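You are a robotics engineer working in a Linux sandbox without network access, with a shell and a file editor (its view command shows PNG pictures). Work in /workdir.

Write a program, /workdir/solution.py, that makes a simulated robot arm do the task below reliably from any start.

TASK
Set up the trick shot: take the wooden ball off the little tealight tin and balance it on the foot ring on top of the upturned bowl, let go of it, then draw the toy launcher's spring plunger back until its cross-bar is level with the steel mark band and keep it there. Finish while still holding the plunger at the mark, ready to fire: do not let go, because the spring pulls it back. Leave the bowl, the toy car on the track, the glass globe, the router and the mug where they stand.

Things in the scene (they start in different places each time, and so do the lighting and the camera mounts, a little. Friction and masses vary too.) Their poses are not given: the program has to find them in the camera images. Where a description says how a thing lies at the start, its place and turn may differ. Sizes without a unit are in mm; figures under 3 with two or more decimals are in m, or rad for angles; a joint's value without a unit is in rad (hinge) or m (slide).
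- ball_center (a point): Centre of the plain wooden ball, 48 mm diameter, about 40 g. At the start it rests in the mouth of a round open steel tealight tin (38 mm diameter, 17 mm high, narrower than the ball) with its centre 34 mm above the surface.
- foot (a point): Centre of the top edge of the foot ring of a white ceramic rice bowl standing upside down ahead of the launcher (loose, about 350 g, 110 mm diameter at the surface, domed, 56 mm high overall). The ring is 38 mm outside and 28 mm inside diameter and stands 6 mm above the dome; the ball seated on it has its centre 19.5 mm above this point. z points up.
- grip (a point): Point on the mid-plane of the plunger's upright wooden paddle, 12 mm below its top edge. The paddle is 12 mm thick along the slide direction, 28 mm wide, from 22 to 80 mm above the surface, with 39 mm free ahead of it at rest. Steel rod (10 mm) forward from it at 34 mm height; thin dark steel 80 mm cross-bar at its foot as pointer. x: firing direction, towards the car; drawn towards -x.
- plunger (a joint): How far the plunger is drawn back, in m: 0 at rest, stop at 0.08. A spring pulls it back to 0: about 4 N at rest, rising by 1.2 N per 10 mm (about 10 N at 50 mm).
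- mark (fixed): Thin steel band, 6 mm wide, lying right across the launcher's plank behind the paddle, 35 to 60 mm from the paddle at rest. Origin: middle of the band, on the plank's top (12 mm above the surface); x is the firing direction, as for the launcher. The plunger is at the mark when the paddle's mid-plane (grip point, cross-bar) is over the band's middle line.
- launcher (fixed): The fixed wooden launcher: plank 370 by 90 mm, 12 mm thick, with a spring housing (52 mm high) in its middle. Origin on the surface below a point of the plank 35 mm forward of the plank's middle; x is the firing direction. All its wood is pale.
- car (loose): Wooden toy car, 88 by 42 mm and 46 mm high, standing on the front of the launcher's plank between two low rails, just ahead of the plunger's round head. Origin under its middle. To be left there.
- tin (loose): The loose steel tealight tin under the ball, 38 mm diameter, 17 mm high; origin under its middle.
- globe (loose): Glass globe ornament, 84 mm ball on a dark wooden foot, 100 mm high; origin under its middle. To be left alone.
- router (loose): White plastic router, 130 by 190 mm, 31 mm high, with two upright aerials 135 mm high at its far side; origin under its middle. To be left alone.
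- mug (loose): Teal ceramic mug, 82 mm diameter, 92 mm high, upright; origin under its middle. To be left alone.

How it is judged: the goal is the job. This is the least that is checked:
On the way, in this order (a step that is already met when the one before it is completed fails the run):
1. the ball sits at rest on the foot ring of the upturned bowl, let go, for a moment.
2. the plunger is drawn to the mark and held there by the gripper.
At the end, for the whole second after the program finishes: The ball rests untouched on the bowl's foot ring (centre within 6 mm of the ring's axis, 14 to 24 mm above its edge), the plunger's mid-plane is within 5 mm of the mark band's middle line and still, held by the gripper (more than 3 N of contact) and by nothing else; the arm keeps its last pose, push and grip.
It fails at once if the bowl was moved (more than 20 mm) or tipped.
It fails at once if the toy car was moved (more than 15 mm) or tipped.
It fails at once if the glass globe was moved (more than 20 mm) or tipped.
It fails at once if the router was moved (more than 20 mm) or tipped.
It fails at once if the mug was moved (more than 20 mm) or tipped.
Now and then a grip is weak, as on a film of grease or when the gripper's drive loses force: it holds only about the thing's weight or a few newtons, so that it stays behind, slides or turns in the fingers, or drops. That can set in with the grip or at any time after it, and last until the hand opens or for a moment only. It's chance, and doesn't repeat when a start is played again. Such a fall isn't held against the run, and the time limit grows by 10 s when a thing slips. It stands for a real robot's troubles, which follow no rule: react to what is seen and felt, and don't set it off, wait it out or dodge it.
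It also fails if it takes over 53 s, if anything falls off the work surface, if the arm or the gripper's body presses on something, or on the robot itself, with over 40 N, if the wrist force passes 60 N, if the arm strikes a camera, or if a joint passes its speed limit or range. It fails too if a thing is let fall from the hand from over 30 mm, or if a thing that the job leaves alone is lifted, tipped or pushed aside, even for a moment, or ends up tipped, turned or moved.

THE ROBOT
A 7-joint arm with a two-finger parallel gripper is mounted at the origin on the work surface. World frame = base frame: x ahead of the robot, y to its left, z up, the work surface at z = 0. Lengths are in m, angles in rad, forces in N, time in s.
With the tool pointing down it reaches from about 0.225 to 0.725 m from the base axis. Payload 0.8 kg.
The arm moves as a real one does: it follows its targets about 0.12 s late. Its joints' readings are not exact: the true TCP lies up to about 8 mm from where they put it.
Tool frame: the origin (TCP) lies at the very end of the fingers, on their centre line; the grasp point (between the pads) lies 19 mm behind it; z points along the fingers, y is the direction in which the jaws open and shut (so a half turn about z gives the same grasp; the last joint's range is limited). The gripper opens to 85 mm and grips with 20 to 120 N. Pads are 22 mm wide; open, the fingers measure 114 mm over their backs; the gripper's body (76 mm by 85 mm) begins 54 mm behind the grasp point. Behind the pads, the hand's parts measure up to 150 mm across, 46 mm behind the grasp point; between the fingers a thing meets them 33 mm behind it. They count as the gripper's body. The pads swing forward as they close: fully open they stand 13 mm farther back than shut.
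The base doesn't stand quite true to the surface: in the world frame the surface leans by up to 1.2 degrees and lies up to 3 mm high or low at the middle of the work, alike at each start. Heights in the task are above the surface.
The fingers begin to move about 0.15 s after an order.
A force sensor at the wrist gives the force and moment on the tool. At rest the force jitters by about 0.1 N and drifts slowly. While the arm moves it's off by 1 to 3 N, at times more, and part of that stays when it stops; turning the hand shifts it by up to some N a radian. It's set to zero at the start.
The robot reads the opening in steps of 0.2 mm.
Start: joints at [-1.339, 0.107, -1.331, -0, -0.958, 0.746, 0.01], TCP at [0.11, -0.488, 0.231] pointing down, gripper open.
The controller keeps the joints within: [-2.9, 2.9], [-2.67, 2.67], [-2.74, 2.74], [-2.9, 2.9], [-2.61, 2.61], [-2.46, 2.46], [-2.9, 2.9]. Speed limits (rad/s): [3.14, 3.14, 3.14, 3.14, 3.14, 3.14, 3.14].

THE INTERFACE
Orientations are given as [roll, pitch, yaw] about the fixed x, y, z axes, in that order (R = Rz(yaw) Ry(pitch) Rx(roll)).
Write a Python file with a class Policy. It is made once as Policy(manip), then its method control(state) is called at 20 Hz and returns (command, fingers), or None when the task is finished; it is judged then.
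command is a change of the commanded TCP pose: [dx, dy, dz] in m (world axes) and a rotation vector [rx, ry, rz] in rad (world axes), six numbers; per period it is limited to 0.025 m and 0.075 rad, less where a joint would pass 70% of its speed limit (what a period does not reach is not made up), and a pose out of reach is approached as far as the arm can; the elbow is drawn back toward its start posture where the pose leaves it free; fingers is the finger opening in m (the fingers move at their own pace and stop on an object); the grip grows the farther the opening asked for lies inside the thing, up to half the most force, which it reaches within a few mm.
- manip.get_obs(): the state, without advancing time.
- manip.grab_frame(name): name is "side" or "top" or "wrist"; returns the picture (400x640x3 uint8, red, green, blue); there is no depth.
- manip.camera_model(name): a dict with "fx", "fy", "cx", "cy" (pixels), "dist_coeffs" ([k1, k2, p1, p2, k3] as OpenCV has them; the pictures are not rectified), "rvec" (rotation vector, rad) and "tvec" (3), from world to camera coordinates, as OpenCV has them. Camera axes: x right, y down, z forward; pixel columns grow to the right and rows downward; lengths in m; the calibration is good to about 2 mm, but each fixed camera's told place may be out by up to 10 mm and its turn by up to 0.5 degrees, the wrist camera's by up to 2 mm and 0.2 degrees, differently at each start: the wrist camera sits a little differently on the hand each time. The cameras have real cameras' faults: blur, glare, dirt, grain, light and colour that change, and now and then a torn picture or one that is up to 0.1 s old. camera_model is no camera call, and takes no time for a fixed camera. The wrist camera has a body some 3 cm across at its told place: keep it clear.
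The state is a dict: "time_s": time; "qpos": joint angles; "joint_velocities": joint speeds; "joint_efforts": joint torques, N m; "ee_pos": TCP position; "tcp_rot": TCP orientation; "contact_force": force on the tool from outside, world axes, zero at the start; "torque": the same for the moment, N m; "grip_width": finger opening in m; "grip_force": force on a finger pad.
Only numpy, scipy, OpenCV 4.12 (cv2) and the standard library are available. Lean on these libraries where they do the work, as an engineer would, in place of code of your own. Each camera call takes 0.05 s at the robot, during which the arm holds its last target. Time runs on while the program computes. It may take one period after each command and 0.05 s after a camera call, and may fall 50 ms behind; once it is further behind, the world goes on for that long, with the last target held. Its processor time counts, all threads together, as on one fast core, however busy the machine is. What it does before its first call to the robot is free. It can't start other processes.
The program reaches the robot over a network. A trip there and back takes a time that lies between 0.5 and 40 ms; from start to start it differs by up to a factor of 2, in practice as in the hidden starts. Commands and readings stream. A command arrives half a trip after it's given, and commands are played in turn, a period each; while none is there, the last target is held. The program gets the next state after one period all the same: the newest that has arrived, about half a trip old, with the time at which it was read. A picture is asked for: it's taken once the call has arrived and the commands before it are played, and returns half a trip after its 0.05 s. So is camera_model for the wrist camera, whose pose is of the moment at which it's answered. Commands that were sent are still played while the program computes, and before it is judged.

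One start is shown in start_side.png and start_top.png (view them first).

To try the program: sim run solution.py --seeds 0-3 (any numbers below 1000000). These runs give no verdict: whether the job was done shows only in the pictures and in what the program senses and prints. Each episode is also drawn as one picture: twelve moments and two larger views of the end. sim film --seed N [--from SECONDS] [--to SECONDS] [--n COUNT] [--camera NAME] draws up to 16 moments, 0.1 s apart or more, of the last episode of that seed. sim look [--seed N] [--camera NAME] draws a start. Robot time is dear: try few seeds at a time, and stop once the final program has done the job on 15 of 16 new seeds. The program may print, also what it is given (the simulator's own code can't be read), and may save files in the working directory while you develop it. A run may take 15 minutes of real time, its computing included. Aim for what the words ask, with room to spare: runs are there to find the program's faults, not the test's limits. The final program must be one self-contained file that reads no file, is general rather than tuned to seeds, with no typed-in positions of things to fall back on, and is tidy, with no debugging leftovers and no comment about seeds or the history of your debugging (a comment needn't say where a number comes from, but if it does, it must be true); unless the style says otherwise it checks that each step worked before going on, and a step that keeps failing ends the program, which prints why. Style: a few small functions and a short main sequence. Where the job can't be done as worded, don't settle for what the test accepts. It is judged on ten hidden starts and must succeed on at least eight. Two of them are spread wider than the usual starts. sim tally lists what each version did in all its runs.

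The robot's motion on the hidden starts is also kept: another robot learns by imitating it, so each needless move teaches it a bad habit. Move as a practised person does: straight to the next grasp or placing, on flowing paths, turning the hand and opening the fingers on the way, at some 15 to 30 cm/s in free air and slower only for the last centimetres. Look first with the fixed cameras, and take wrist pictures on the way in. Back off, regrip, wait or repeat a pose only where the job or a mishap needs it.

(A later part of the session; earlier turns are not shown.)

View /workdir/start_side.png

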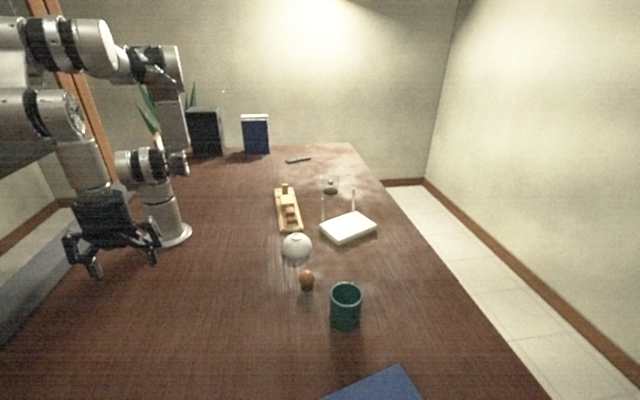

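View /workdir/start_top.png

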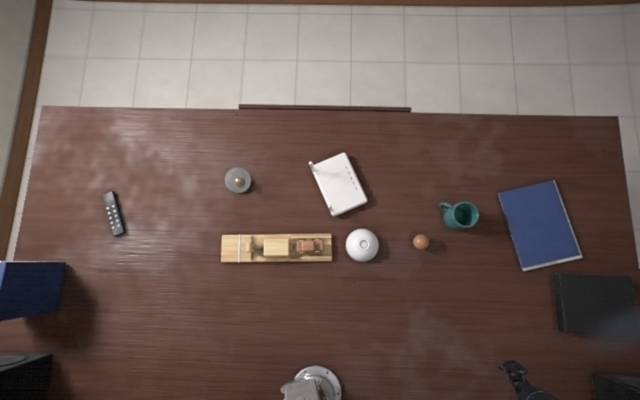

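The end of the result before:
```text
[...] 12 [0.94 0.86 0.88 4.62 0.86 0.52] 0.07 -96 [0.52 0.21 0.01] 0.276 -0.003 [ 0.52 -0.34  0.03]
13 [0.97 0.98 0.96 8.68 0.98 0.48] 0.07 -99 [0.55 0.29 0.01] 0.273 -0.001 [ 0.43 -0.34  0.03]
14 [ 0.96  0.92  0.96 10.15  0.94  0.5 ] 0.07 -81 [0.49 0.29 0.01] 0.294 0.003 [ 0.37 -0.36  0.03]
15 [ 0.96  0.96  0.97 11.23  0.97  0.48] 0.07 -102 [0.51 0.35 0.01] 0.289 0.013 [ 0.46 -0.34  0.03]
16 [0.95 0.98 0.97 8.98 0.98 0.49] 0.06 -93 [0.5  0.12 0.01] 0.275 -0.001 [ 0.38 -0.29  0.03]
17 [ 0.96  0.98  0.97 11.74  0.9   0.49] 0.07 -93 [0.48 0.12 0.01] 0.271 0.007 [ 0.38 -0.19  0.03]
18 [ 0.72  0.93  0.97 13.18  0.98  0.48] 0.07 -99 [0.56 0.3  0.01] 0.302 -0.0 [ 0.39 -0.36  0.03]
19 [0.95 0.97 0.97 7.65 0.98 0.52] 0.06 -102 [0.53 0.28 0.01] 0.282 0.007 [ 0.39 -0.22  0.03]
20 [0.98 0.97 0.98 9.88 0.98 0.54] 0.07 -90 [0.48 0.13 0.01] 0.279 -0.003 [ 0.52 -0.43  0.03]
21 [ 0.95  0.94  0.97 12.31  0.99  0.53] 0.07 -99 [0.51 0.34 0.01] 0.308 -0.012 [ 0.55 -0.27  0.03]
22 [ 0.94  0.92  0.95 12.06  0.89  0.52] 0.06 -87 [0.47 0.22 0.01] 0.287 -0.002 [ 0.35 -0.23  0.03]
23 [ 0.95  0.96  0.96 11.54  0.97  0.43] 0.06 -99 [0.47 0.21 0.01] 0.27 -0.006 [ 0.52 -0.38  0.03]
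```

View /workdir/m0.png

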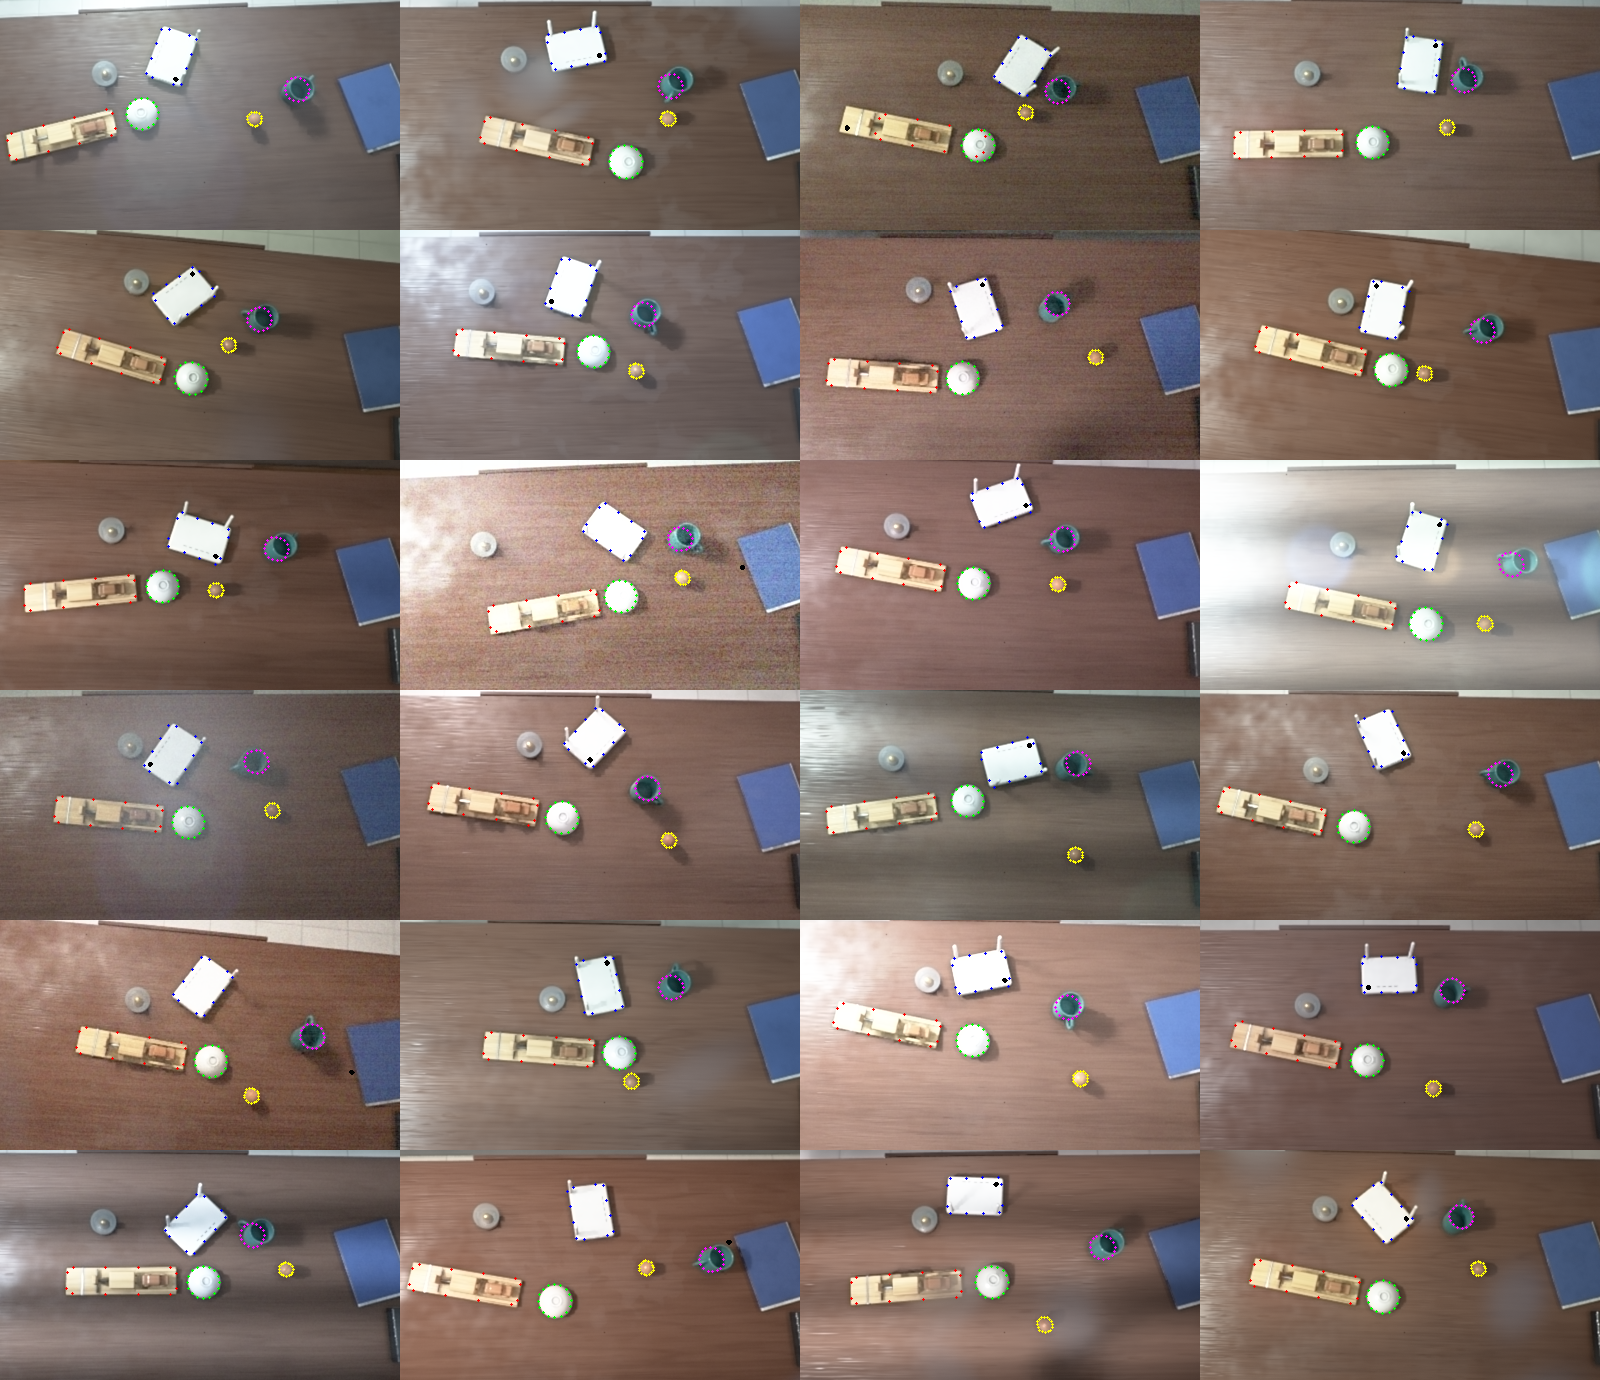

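```bash
cd /workdir; (sed '/^if __name__/,$d' dev/top.py; cat <<'E'
import pickle,time
from scipy.spatial.transform import Rotation as Ro
def down(y): return Ro.from_euler('xyz',[np.pi,0,y])
class Policy:
    def __init__(s,m): s.m=m; s.g=s.run(); s.log=[]; s.pics=[]
    def control(s,st):
        s.st=st; r=next(s.g,None); s.log.append((st,s.p.copy()))
        if r is None: pickle.dump((s.log,s.pics,s.r),open('data/e_%d.pkl'%int(time.time()*1000),'wb'))
        return r
    def pic(s,tag):
        t0=s.st['time_s'];im=s.m.grab_frame('wrist');o1=s.m.get_obs();c=s.m.camera_model('wrist');o2=s.m.get_obs()
        s.pics.append((tag,im,c,t0,o1,o2))
    def move(s,p,y,w,v=.25,pics=(),tag=''):
        p0,R0=s.p.copy(),s.R; dr=(down(y)*R0.inv()).as_rotvec()
        n=int(max(np.linalg.norm(p-p0)/v*1.5,np.linalg.norm(dr)*1.5,.4)/.05)
        for i in range(1,n+1):
            u=i/n;u=u*u*(3-2*u);q=p0+(p-p0)*u;R=Ro.from_rotvec(dr*u)*R0
            c=np.r_[q-s.p,(R*s.R.inv()).as_rotvec()];s.p,s.R=q,R
            yield c,w
            if i in [int(n*k) for k in pics]: s.pic(tag)
    def wait(s,n,w):
        for i in range(n): yield np.zeros(6),w
    def run(s):
        s.p=s.st['ee_pos'].copy();s.R=Ro.from_euler('xyz',s.st['tcp_rot'])
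        s.r=r=survey(View(s.m.grab_frame('top'),s.m.camera_model('top')))
        ya=r['ang']+np.pi/2
        pad=r['plank'][:2]-.085*unit(r['ang'])
        for tag,xy,z0,z1,y,w in [('ball',r['ball'][:2],.16,.09,-.6,.075),('bowl',r['bowl'][:2],.16,.11,-.3,.048),('pad',pad,.17,.11,ya,.04)]:
            yield from s.move(np.r_[xy,z0],y,w)
            yield from s.wait(7,w); s.pic(tag)
            yield from s.move(np.r_[xy,z1],y,w,.1,(.6,),tag+'mv')
            yield from s.wait(7,w); s.pic(tag)
E
) > dev/explore.py; sim run dev/explore.py --seeds 9,11,12,18; ls data/e_* pics
cat > dev/em.py <<'E'
import pickle,glob,cv2,numpy as np
fs=sorted(glob.glob('data/e_*'))
D=[pickle.load(open(f,'rb')) for f in fs]
for k in range(3):
    cv2.imwrite('m%d.png'%k,np.vstack([np.hstack([d[1][k*3+j][1][...,::-1] for j in (0,2)]) for d in D]))
for log,pics,r in D:
    print([(p[0],round(p[3],3),round(p[4]['time_s']-p[3],3),round(p[5]['time_s']-p[3],3)) for p in pics])
log=D[0][0]
for st,p in log[:75]: print(round(st['time_s'],3),p.round(4),(st['ee_pos']-p).round(4),st['contact_force'].round(1),round(st['grip_width'],4),st['tcp_rot'].round(3))
E
python dev/em.py
```

```text
seed 9: ran (12.97 s, 0.16 s of it while the program computed)
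  peaks (forces smoothed over 0.04 s; joint_speed as a share of its limit): {'wrist_N': 0.91, 'joint_speed': 0.17}
seed 11: ran (12.28 s, 0.16 s of it while the program computed)
  peaks (forces smoothed over 0.04 s; joint_speed as a share of its limit): {'wrist_N': 1.08, 'joint_speed': 0.19}
seed 12: ran (13.45 s, 0.16 s of it while the program computed)
  peaks (forces smoothed over 0.04 s; joint_speed as a share of its limit): {'wrist_N': 0.91, 'joint_speed': 0.18}
seed 18: ran (13.37 s, 0.17 s of it while the program computed)
  peaks (forces smoothed over 0.04 s; joint_speed as a share of its limit): {'wrist_N': 0.98, 'joint_speed': 0.18}
seed 9 drawn, picture: /workdir/pics/film_30_9.png
seed 11 drawn, picture: /workdir/pics/film_30_11.png
seed 12 drawn, picture: /workdir/pics/film_30_12.png
seed 18 drawn, picture: /workdir/pics/film_30_18.png
4 run
data/e_1799213580787.pkl
data/e_1799213581244.pkl
data/e_1799213581633.pkl
data/e_1799213581879.pkl

pics:
film_30_11.png
film_30_12.png
film_30_18.png
film_30_9.png
look_1.png
look_2.png
look_3.png
look_4.png
[('ball', 2.317, 0.067, 0.083), ('ballmv', 3.0, 0.067, 0.083), ('ball', 3.883, 0.058, 0.075), ('bowl', 5.508, 0.058, 0.075), ('bowlmv', 6.033, 0.067, 0.075), ('bowl', 6.758, 0.067, 0.075), ('pad', 9.483, 0.067, 0.075), ('padmv', 10.058, 0.067, 0.083), ('pad', 10.892, 0.067, 0.083)]
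[('ball', 3.167, 0.058, 0.067), ('ballmv', 3.833, 0.058, 0.067), ('ball', 4.7, 0.058, 0.067), ('bowl', 6.467, 0.058, 0.067), ('bowlmv', 6.983, 0.058, 0.067), ('bowl', 7.7, 0.058, 0.067), ('pad', 10.217, 0.058, 0.067), ('padmv', 10.783, 0.058, 0.067), ('pad', 11.6, 0.058, 0.067)]
[('ball', 2.717, 0.058, 0.067), ('ballmv', 3.383, 0.058, 0.067), ('ball', 4.25, 0.058, 0.067), ('bowl', 6.867, 0.067, 0.075), ('bowlmv', 7.392, 0.067, 0.075), ('bowl', 8.117, 0.067, 0.075), ('pad', 10.692, 0.067, 0.075), ('padmv', 11.267, 0.058, 0.067), ('pad', 12.083, 0.058, 0.067)]
[('ball', 2.425, 0.058, 0.067), ('ballmv', 3.092, 0.067, 0.075), ('ball', 3.967, 0.067, 0.075), ('bowl', 6.642, 0.058, 0.067), ('bowlmv', 7.158, 0.058, 0.075), ('bowl', 7.883, 0.067, 0.075), ('pad', 10.608, 0.067, 0.075), ('padmv', 11.183, 0.058, 0.067), ('pad', 12.0, 0.067, 0.075)]
0.0 [ 0.1108 -0.4859  0.2308] [-0.0006 -0.0003  0.0002] [0. 0. 0.] 0.0854 [-3.14   0.004 -1.349]
0.267 [ 0.1126 -0.4851  0.2303] [-0.0024 -0.0011  0.0007] [ 0.2 -0.  -0. ] 0.0854 [-3.14   0.004 -1.349]
0.317 [ 0.1156 -0.4838  0.2295] [-0.0054 -0.0024  0.0015] [ 0.2 -0.   0.1] 0.0854 [-3.14   0.004 -1.349]
0.367 [ 0.1197 -0.482   0.2284] [-0.0093 -0.0041  0.0027] [ 0.1 -0.3  0. ] 0.0854 [-3.141  0.004 -1.348]
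0.417 [ 0.1248 -0.4798  0.227 ] [-0.013  -0.0061  0.0043] [-0.5 -0.1 -0.3] 0.082 [-3.141e+00  2.000e-03 -1.344e+00]
0.467 [ 0.1307 -0.4773  0.2254] [-0.0162 -0.0086  0.0061] [-1.3 -0.8 -0.3] 0.076 [-3.141e+00 -1.000e-03 -1.337e+00]
0.517 [ 0.1376 -0.4743  0.2236] [-0.0192 -0.0103  0.0072] [-1.2 -0.6 -0.4] 0.075 [-3.141e+00 -2.000e-03 -1.326e+00]
0.567 [ 0.1452 -0.471   0.2215] [-0.0222 -0.0114  0.0076] [-1.   1.3 -1. ] 0.075 [-3.141e+00 -1.000e-03 -1.313e+00]
0.617 [ 0.1535 -0.4674  0.2193] [-0.0249 -0.0124  0.0078] [ 0.6  1.2 -0.9] 0.075 [-3.141e+00 -1.000e-03 -1.297e+00]
0.667 [ 0.1624 -0.4635  0.2169] [-0.0273 -0.0134  0.0082] [ 0.2  0.3 -1.2] 0.075 [-3.141 -0.    -1.278]
0.717 [ 0.1719 -0.4594  0.2143] [-0.0294 -0.0144  0.0088] [ 0.3  0.  -0.9] 0.075 [-3.141e+00 -1.000e-03 -1.258e+00]
0.767 [ 0.1819 -0.4551  0.2116] [-0.0313 -0.0152  0.0093] [ 1.1 -0.3 -1.6] 0.075 [-3.140e+00 -1.000e-03 -1.235e+00]
0.817 [ 0.1922 -0.4506  0.2088] [-0.0331 -0.0159  0.0098] [ 1.8 -1.  -0.2] 0.075 [-3.140e+00 -1.000e-03 -1.211e+00]
0.867 [ 0.2029 -0.4459  0.206 ] [-0.0346 -0.0165  0.0102] [ 1.4 -1.4  1. ] 0.075 [-3.140e+00 -1.000e-03 -1.185e+00]
0.917 [ 0.2139 -0.4412  0.203 ] [-0.0358 -0.0171  0.0106] [ 0.3 -1.2 -0.1] 0.075 [-3.140e+00 -1.000e-03 -1.157e+00]
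0.967 [ 0.225  -0.4363  0.2   ] [-0.0368 -0.0175  0.0109] [ 1.2 -0.4  0.3] 0.075 [-3.140e+00 -1.000e-03 -1.128e+00]
1.017 [ 0.2363 -0.4314  0.197 ] [-0.0375 -0.0178  0.0111] [-0.1 -0.   0.5] 0.075 [-3.140e+00 -2.000e-03 -1.098e+00]
1.067 [ 0.2476 -0.4265  0.1939] [-0.0381 -0.0179  0.0116] [ 0.5  0.6 -0.3] 0.075 [-3.140e+00 -2.000e-03 -1.068e+00]
1.117 [ 0.2589 -0.4217  0.1909] [-0.0383 -0.0181  0.0124] [-1.5 -0.1 -1.8] 0.075 [-3.141e+00 -3.000e-03 -1.036e+00]
1.167 [ 0.27   -0.4168  0.1879] [-0.038  -0.0184  0.0128] [-0.  -0.4 -1.5] 0.075 [-3.141 -0.005 -1.005]
1.217 [ 0.281  -0.4121  0.185 ] [-0.0378 -0.0182  0.0127] [ 0.6  0.5 -0.2] 0.075 [-3.141 -0.005 -0.973]
1.267 [ 0.2917 -0.4074  0.1821] [-0.0373 -0.0178  0.0123] [ 0.1  0.5 -1. ] 0.075 [-3.141 -0.005 -0.941]
1.317 [ 0.302  -0.4029  0.1793] [-0.0365 -0.0173  0.012 ] [ 0.4 -0.3  0.2] 0.075 [-3.141 -0.005 -0.909]
1.367 [ 0.312  -0.3986  0.1766] [-0.0355 -0.0168  0.0118] [ 0.9 -2.7 -0.8] 0.075 [-3.141 -0.005 -0.878]
1.417 [ 0.3215 -0.3945  0.1741] [-0.0343 -0.0161  0.011 ] [ 2.1 -1.9 -0.5] 0.075 [-3.141 -0.005 -0.847]
1.467 [ 0.3304 -0.3906  0.1717] [-0.0332 -0.0146  0.0097] [ 2.4 -1.4 -1. ] 0.075 [-3.14e+00 -2.00e-03 -8.17e-01]
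1.517 [ 0.3387 -0.387   0.1694] [-0.0318 -0.0132  0.0084] [ 2.3  1.1 -0.1] 0.075 [-3.14  -0.    -0.788]
1.567 [ 0.3463 -0.3837  0.1674] [-0.0298 -0.0122  0.0076] [ 1.3 -0.1  0.7] 0.075 [-3.14  -0.    -0.761]
1.617 [ 0.3532 -0.3807  0.1655] [-0.0274 -0.0113  0.0071] [-0.   0.  -0.1] 0.075 [-3.14e+00 -1.00e-03 -7.35e-01]
1.667 [ 0.3591 -0.3781  0.1639] [-0.0247 -0.0102  0.0065] [1.5 0.3 0.4] 0.075 [-3.14e+00 -1.00e-03 -7.11e-01]
1.717 [ 0.3642 -0.3759  0.1626] [-0.0219 -0.0088  0.0056] [ 0.8 -0.9  1.3] 0.075 [-3.14e+00 -1.00e-03 -6.88e-01]
1.767 [ 0.3683 -0.3742  0.1615] [-0.0189 -0.0073  0.0046] [2.5 1.2 1.8] 0.075 [-3.14e+00 -1.00e-03 -6.68e-01]
1.817 [ 0.3713 -0.3729  0.1607] [-0.0155 -0.0061  0.0037] [2.2 0.2 0.7] 0.075 [-3.141e+00 -1.000e-03 -6.500e-01]
1.867 [ 0.3731 -0.3721  0.1602] [-0.0119 -0.0051  0.0029] [1.6 0.3 0.8] 0.075 [-3.141e+00 -2.000e-03 -6.350e-01]
1.917 [ 0.3737 -0.3718  0.16  ] [-0.008  -0.0039  0.002 ] [ 2.5  0.7 -0.5] 0.075 [ 3.142e+00 -3.000e-03 -6.220e-01]
1.967 [ 0.3737 -0.3718  0.16  ] [-0.0045 -0.0027  0.0011] [ 2.3  0.3 -0.6] 0.075 [ 3.141e+00 -3.000e-03 -6.130e-01]
2.017 [ 0.3737 -0.3718  0.16  ] [-0.0021 -0.0019  0.0005] [ 2.6 -0.  -0.2] 0.075 [ 3.141 -0.004 -0.606]
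2.067 [ 0.3737 -0.3718  0.16  ] [-0.001  -0.0016  0.0002] [ 1.9  0.5 -0. ] 0.075 [ 3.141 -0.004 -0.603]
2.117 [ 0.3737 -0.3718  0.16  ] [-0.0006 -0.0017  0.0002] [1.9 0.4 0.1] 0.075 [ 3.14  -0.004 -0.602]
2.167 [ 0.3737 -0.3718  0.16  ] [-0.0006 -0.002   0.0004] [ 1.9  0.4 -0. ] 0.075 [ 3.14  -0.004 -0.601]
2.217 [ 0.3737 -0.3718  0.16  ] [-0.0006 -0.002   0.0005] [1.7 0.2 0.1] 0.075 [ 3.14  -0.004 -0.601]
2.267 [ 0.3737 -0.3718  0.16  ] [-0.0005 -0.002   0.0006] [1.7 0.4 0.2] 0.075 [ 3.14  -0.004 -0.601]
2.317 [ 0.3737 -0.3718  0.1595] [-0.0005 -0.002   0.001 ] [1.9 0.2 0.1] 0.075 [ 3.14  -0.004 -0.601]
2.45 [ 0.3737 -0.3718  0.1582] [-0.0005 -0.002   0.0022] [1.8 0.2 0.3] 0.075 [ 3.14  -0.004 -0.601]
2.5 [ 0.3737 -0.3718  0.1561] [-0.0005 -0.0019  0.0043] [1.7 0.2 0.4] 0.075 [ 3.14  -0.004 -0.601]
2.55 [ 0.3737 -0.3718  0.1533] [-0.0003 -0.0019  0.007 ] [1.8 0.4 0.5] 0.075 [ 3.14  -0.004 -0.601]
2.6 [ 0.3737 -0.3718  0.15  ] [-0.     -0.0022  0.0101] [1.4 0.7 0.8] 0.075 [ 3.14  -0.005 -0.601]
2.65 [ 0.3737 -0.3718  0.1461] [ 0.0008 -0.0029  0.0131] [2.3 0.1 0.8] 0.075 [ 3.139 -0.008 -0.6  ]
2.7 [ 0.3737 -0.3718  0.1419] [ 0.001 -0.003  0.015] [2.1 0.2 1.1] 0.075 [ 3.139 -0.009 -0.6  ]
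2.75 [ 0.3737 -0.3718  0.1373] [ 0.0006 -0.0026  0.0159] [1.7 0.4 0.5] 0.075 [ 3.14  -0.007 -0.6  ]
2.8 [ 0.3737 -0.3718  0.1324] [ 0.0002 -0.0021  0.0163] [ 3.4 -1.1  0.7] 0.075 [ 3.14  -0.005 -0.6  ]
2.85 [ 0.3737 -0.3718  0.1275] [-0.0001 -0.0018  0.0167] [ 1.9 -0.   1. ] 0.075 [ 3.14  -0.004 -0.6  ]
2.9 [ 0.3737 -0.3718  0.1225] [-0.0002 -0.0018  0.0171] [1.9 0.4 0.7] 0.075 [ 3.14  -0.004 -0.6  ]
2.95 [ 0.3737 -0.3718  0.1176] [-0.0001 -0.0018  0.0173] [ 1.8 -0.2  0.9] 0.075 [ 3.14  -0.004 -0.6  ]
3.0 [ 0.3737 -0.3718  0.1127] [-0.0002 -0.0017  0.0172] [1.8 0.9 0.5] 0.075 [ 3.14  -0.004 -0.6  ]
3.133 [ 0.3737 -0.3718  0.1081] [-0.0012 -0.0007  0.0099] [ 1.4  0.4 -0.4] 0.075 [ 3.141e+00  1.000e-03 -6.000e-01]
3.183 [ 0.3737 -0.3718  0.1039] [-0.0012 -0.0007  0.0126] [ 0.8  0.5 -0.2] 0.075 [ 3.141  0.    -0.6  ]
3.233 [ 0.3737 -0.3718  0.1   ] [ 0.0004 -0.0024  0.0151] [ 2.3 -0.7  0.8] 0.075 [ 3.14  -0.006 -0.6  ]
3.283 [ 0.3737 -0.3718  0.0967] [ 0.0012 -0.0031  0.0153] [ 2.  -0.   0.5] 0.075 [ 3.139 -0.009 -0.6  ]
3.333 [ 0.3737 -0.3718  0.0939] [ 0.0004 -0.0023  0.0132] [ 2.6  0.3 -0.3] 0.075 [ 3.14  -0.006 -0.6  ]
3.383 [ 0.3737 -0.3718  0.0918] [-0.0006 -0.0013  0.0102] [ 1.1  1.  -0.8] 0.075 [ 3.14e+00 -2.00e-03 -6.00e-01]
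3.433 [ 0.3737 -0.3718  0.0905] [-0.0009 -0.001   0.0075] [ 2.7  0.4 -0.1] 0.075 [ 3.141e+00 -1.000e-03 -6.000e-01]
3.483 [ 0.3737 -0.3718  0.09  ] [-0.0007 -0.0012  0.0051] [2.2 0.7 0.4] 0.075 [ 3.141e+00 -2.000e-03 -6.000e-01]
3.533 [ 0.3737 -0.3718  0.09  ] [-0.0005 -0.0015  0.003 ] [ 2.  -0.6  0.7] 0.075 [ 3.14e+00 -3.00e-03 -6.00e-01]
3.583 [ 0.3737 -0.3718  0.09  ] [-0.0004 -0.0015  0.0015] [ 1.7 -0.   0.3] 0.075 [ 3.14e+00 -3.00e-03 -6.00e-01]
3.633 [ 0.3737 -0.3718  0.09  ] [-0.0005 -0.0014  0.0007] [ 1.8  0.6 -0. ] 0.075 [ 3.14e+00 -3.00e-03 -6.00e-01]
3.683 [ 0.3737 -0.3718  0.09  ] [-0.0004 -0.0015  0.0005] [1.5 0.5 0.2] 0.075 [ 3.14e+00 -3.00e-03 -6.00e-01]
3.733 [ 0.3737 -0.3718  0.09  ] [-0.0002 -0.0018  0.0006] [1.5 0.6 0.2] 0.075 [ 3.14  -0.004 -0.6  ]
3.783 [ 0.3737 -0.3718  0.09  ] [ 0.     -0.002   0.0008] [1.9 0.3 0.3] 0.075 [ 3.14  -0.005 -0.6  ]
3.833 [ 0.3737 -0.3718  0.09  ] [-0.0001 -0.0019  0.0006] [ 2.1  0.4 -0.1] 0.075 [ 3.14  -0.004 -0.6  ]
3.883 [ 0.3737 -0.3708  0.0904] [-0.0001 -0.0028  0.0002] [1.8 0.6 0. ] 0.075 [ 3.14  -0.004 -0.6  ]
4.008 [ 0.3738 -0.3681  0.0914] [ 0.     -0.0057 -0.0006] [1.9 0.4 0.2] 0.075 [ 3.14  -0.005 -0.6  ]
4.058 [ 0.3738 -0.3637  0.093 ] [-0.0001 -0.01   -0.0025] [1.7 0.1 0.2] 0.075 [ 3.14  -0.004 -0.6  ]
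4.108 [ 0.3738 -0.3578  0.0952] [-0.0002 -0.0152 -0.0052] [ 1.6 -0.8 -0.3] 0.075 [ 3.14  -0.004 -0.599]
4.158 [ 0.3738 -0.3505  0.0978] [-0.0005 -0.0202 -0.0079] [ 1.6 -1.2 -1.5] 0.0716 [ 3.14e+00 -3.00e-03 -5.96e-01]
```

View /workdir/m0.png

View /workdir/m1.png

View /workdir/m2.png

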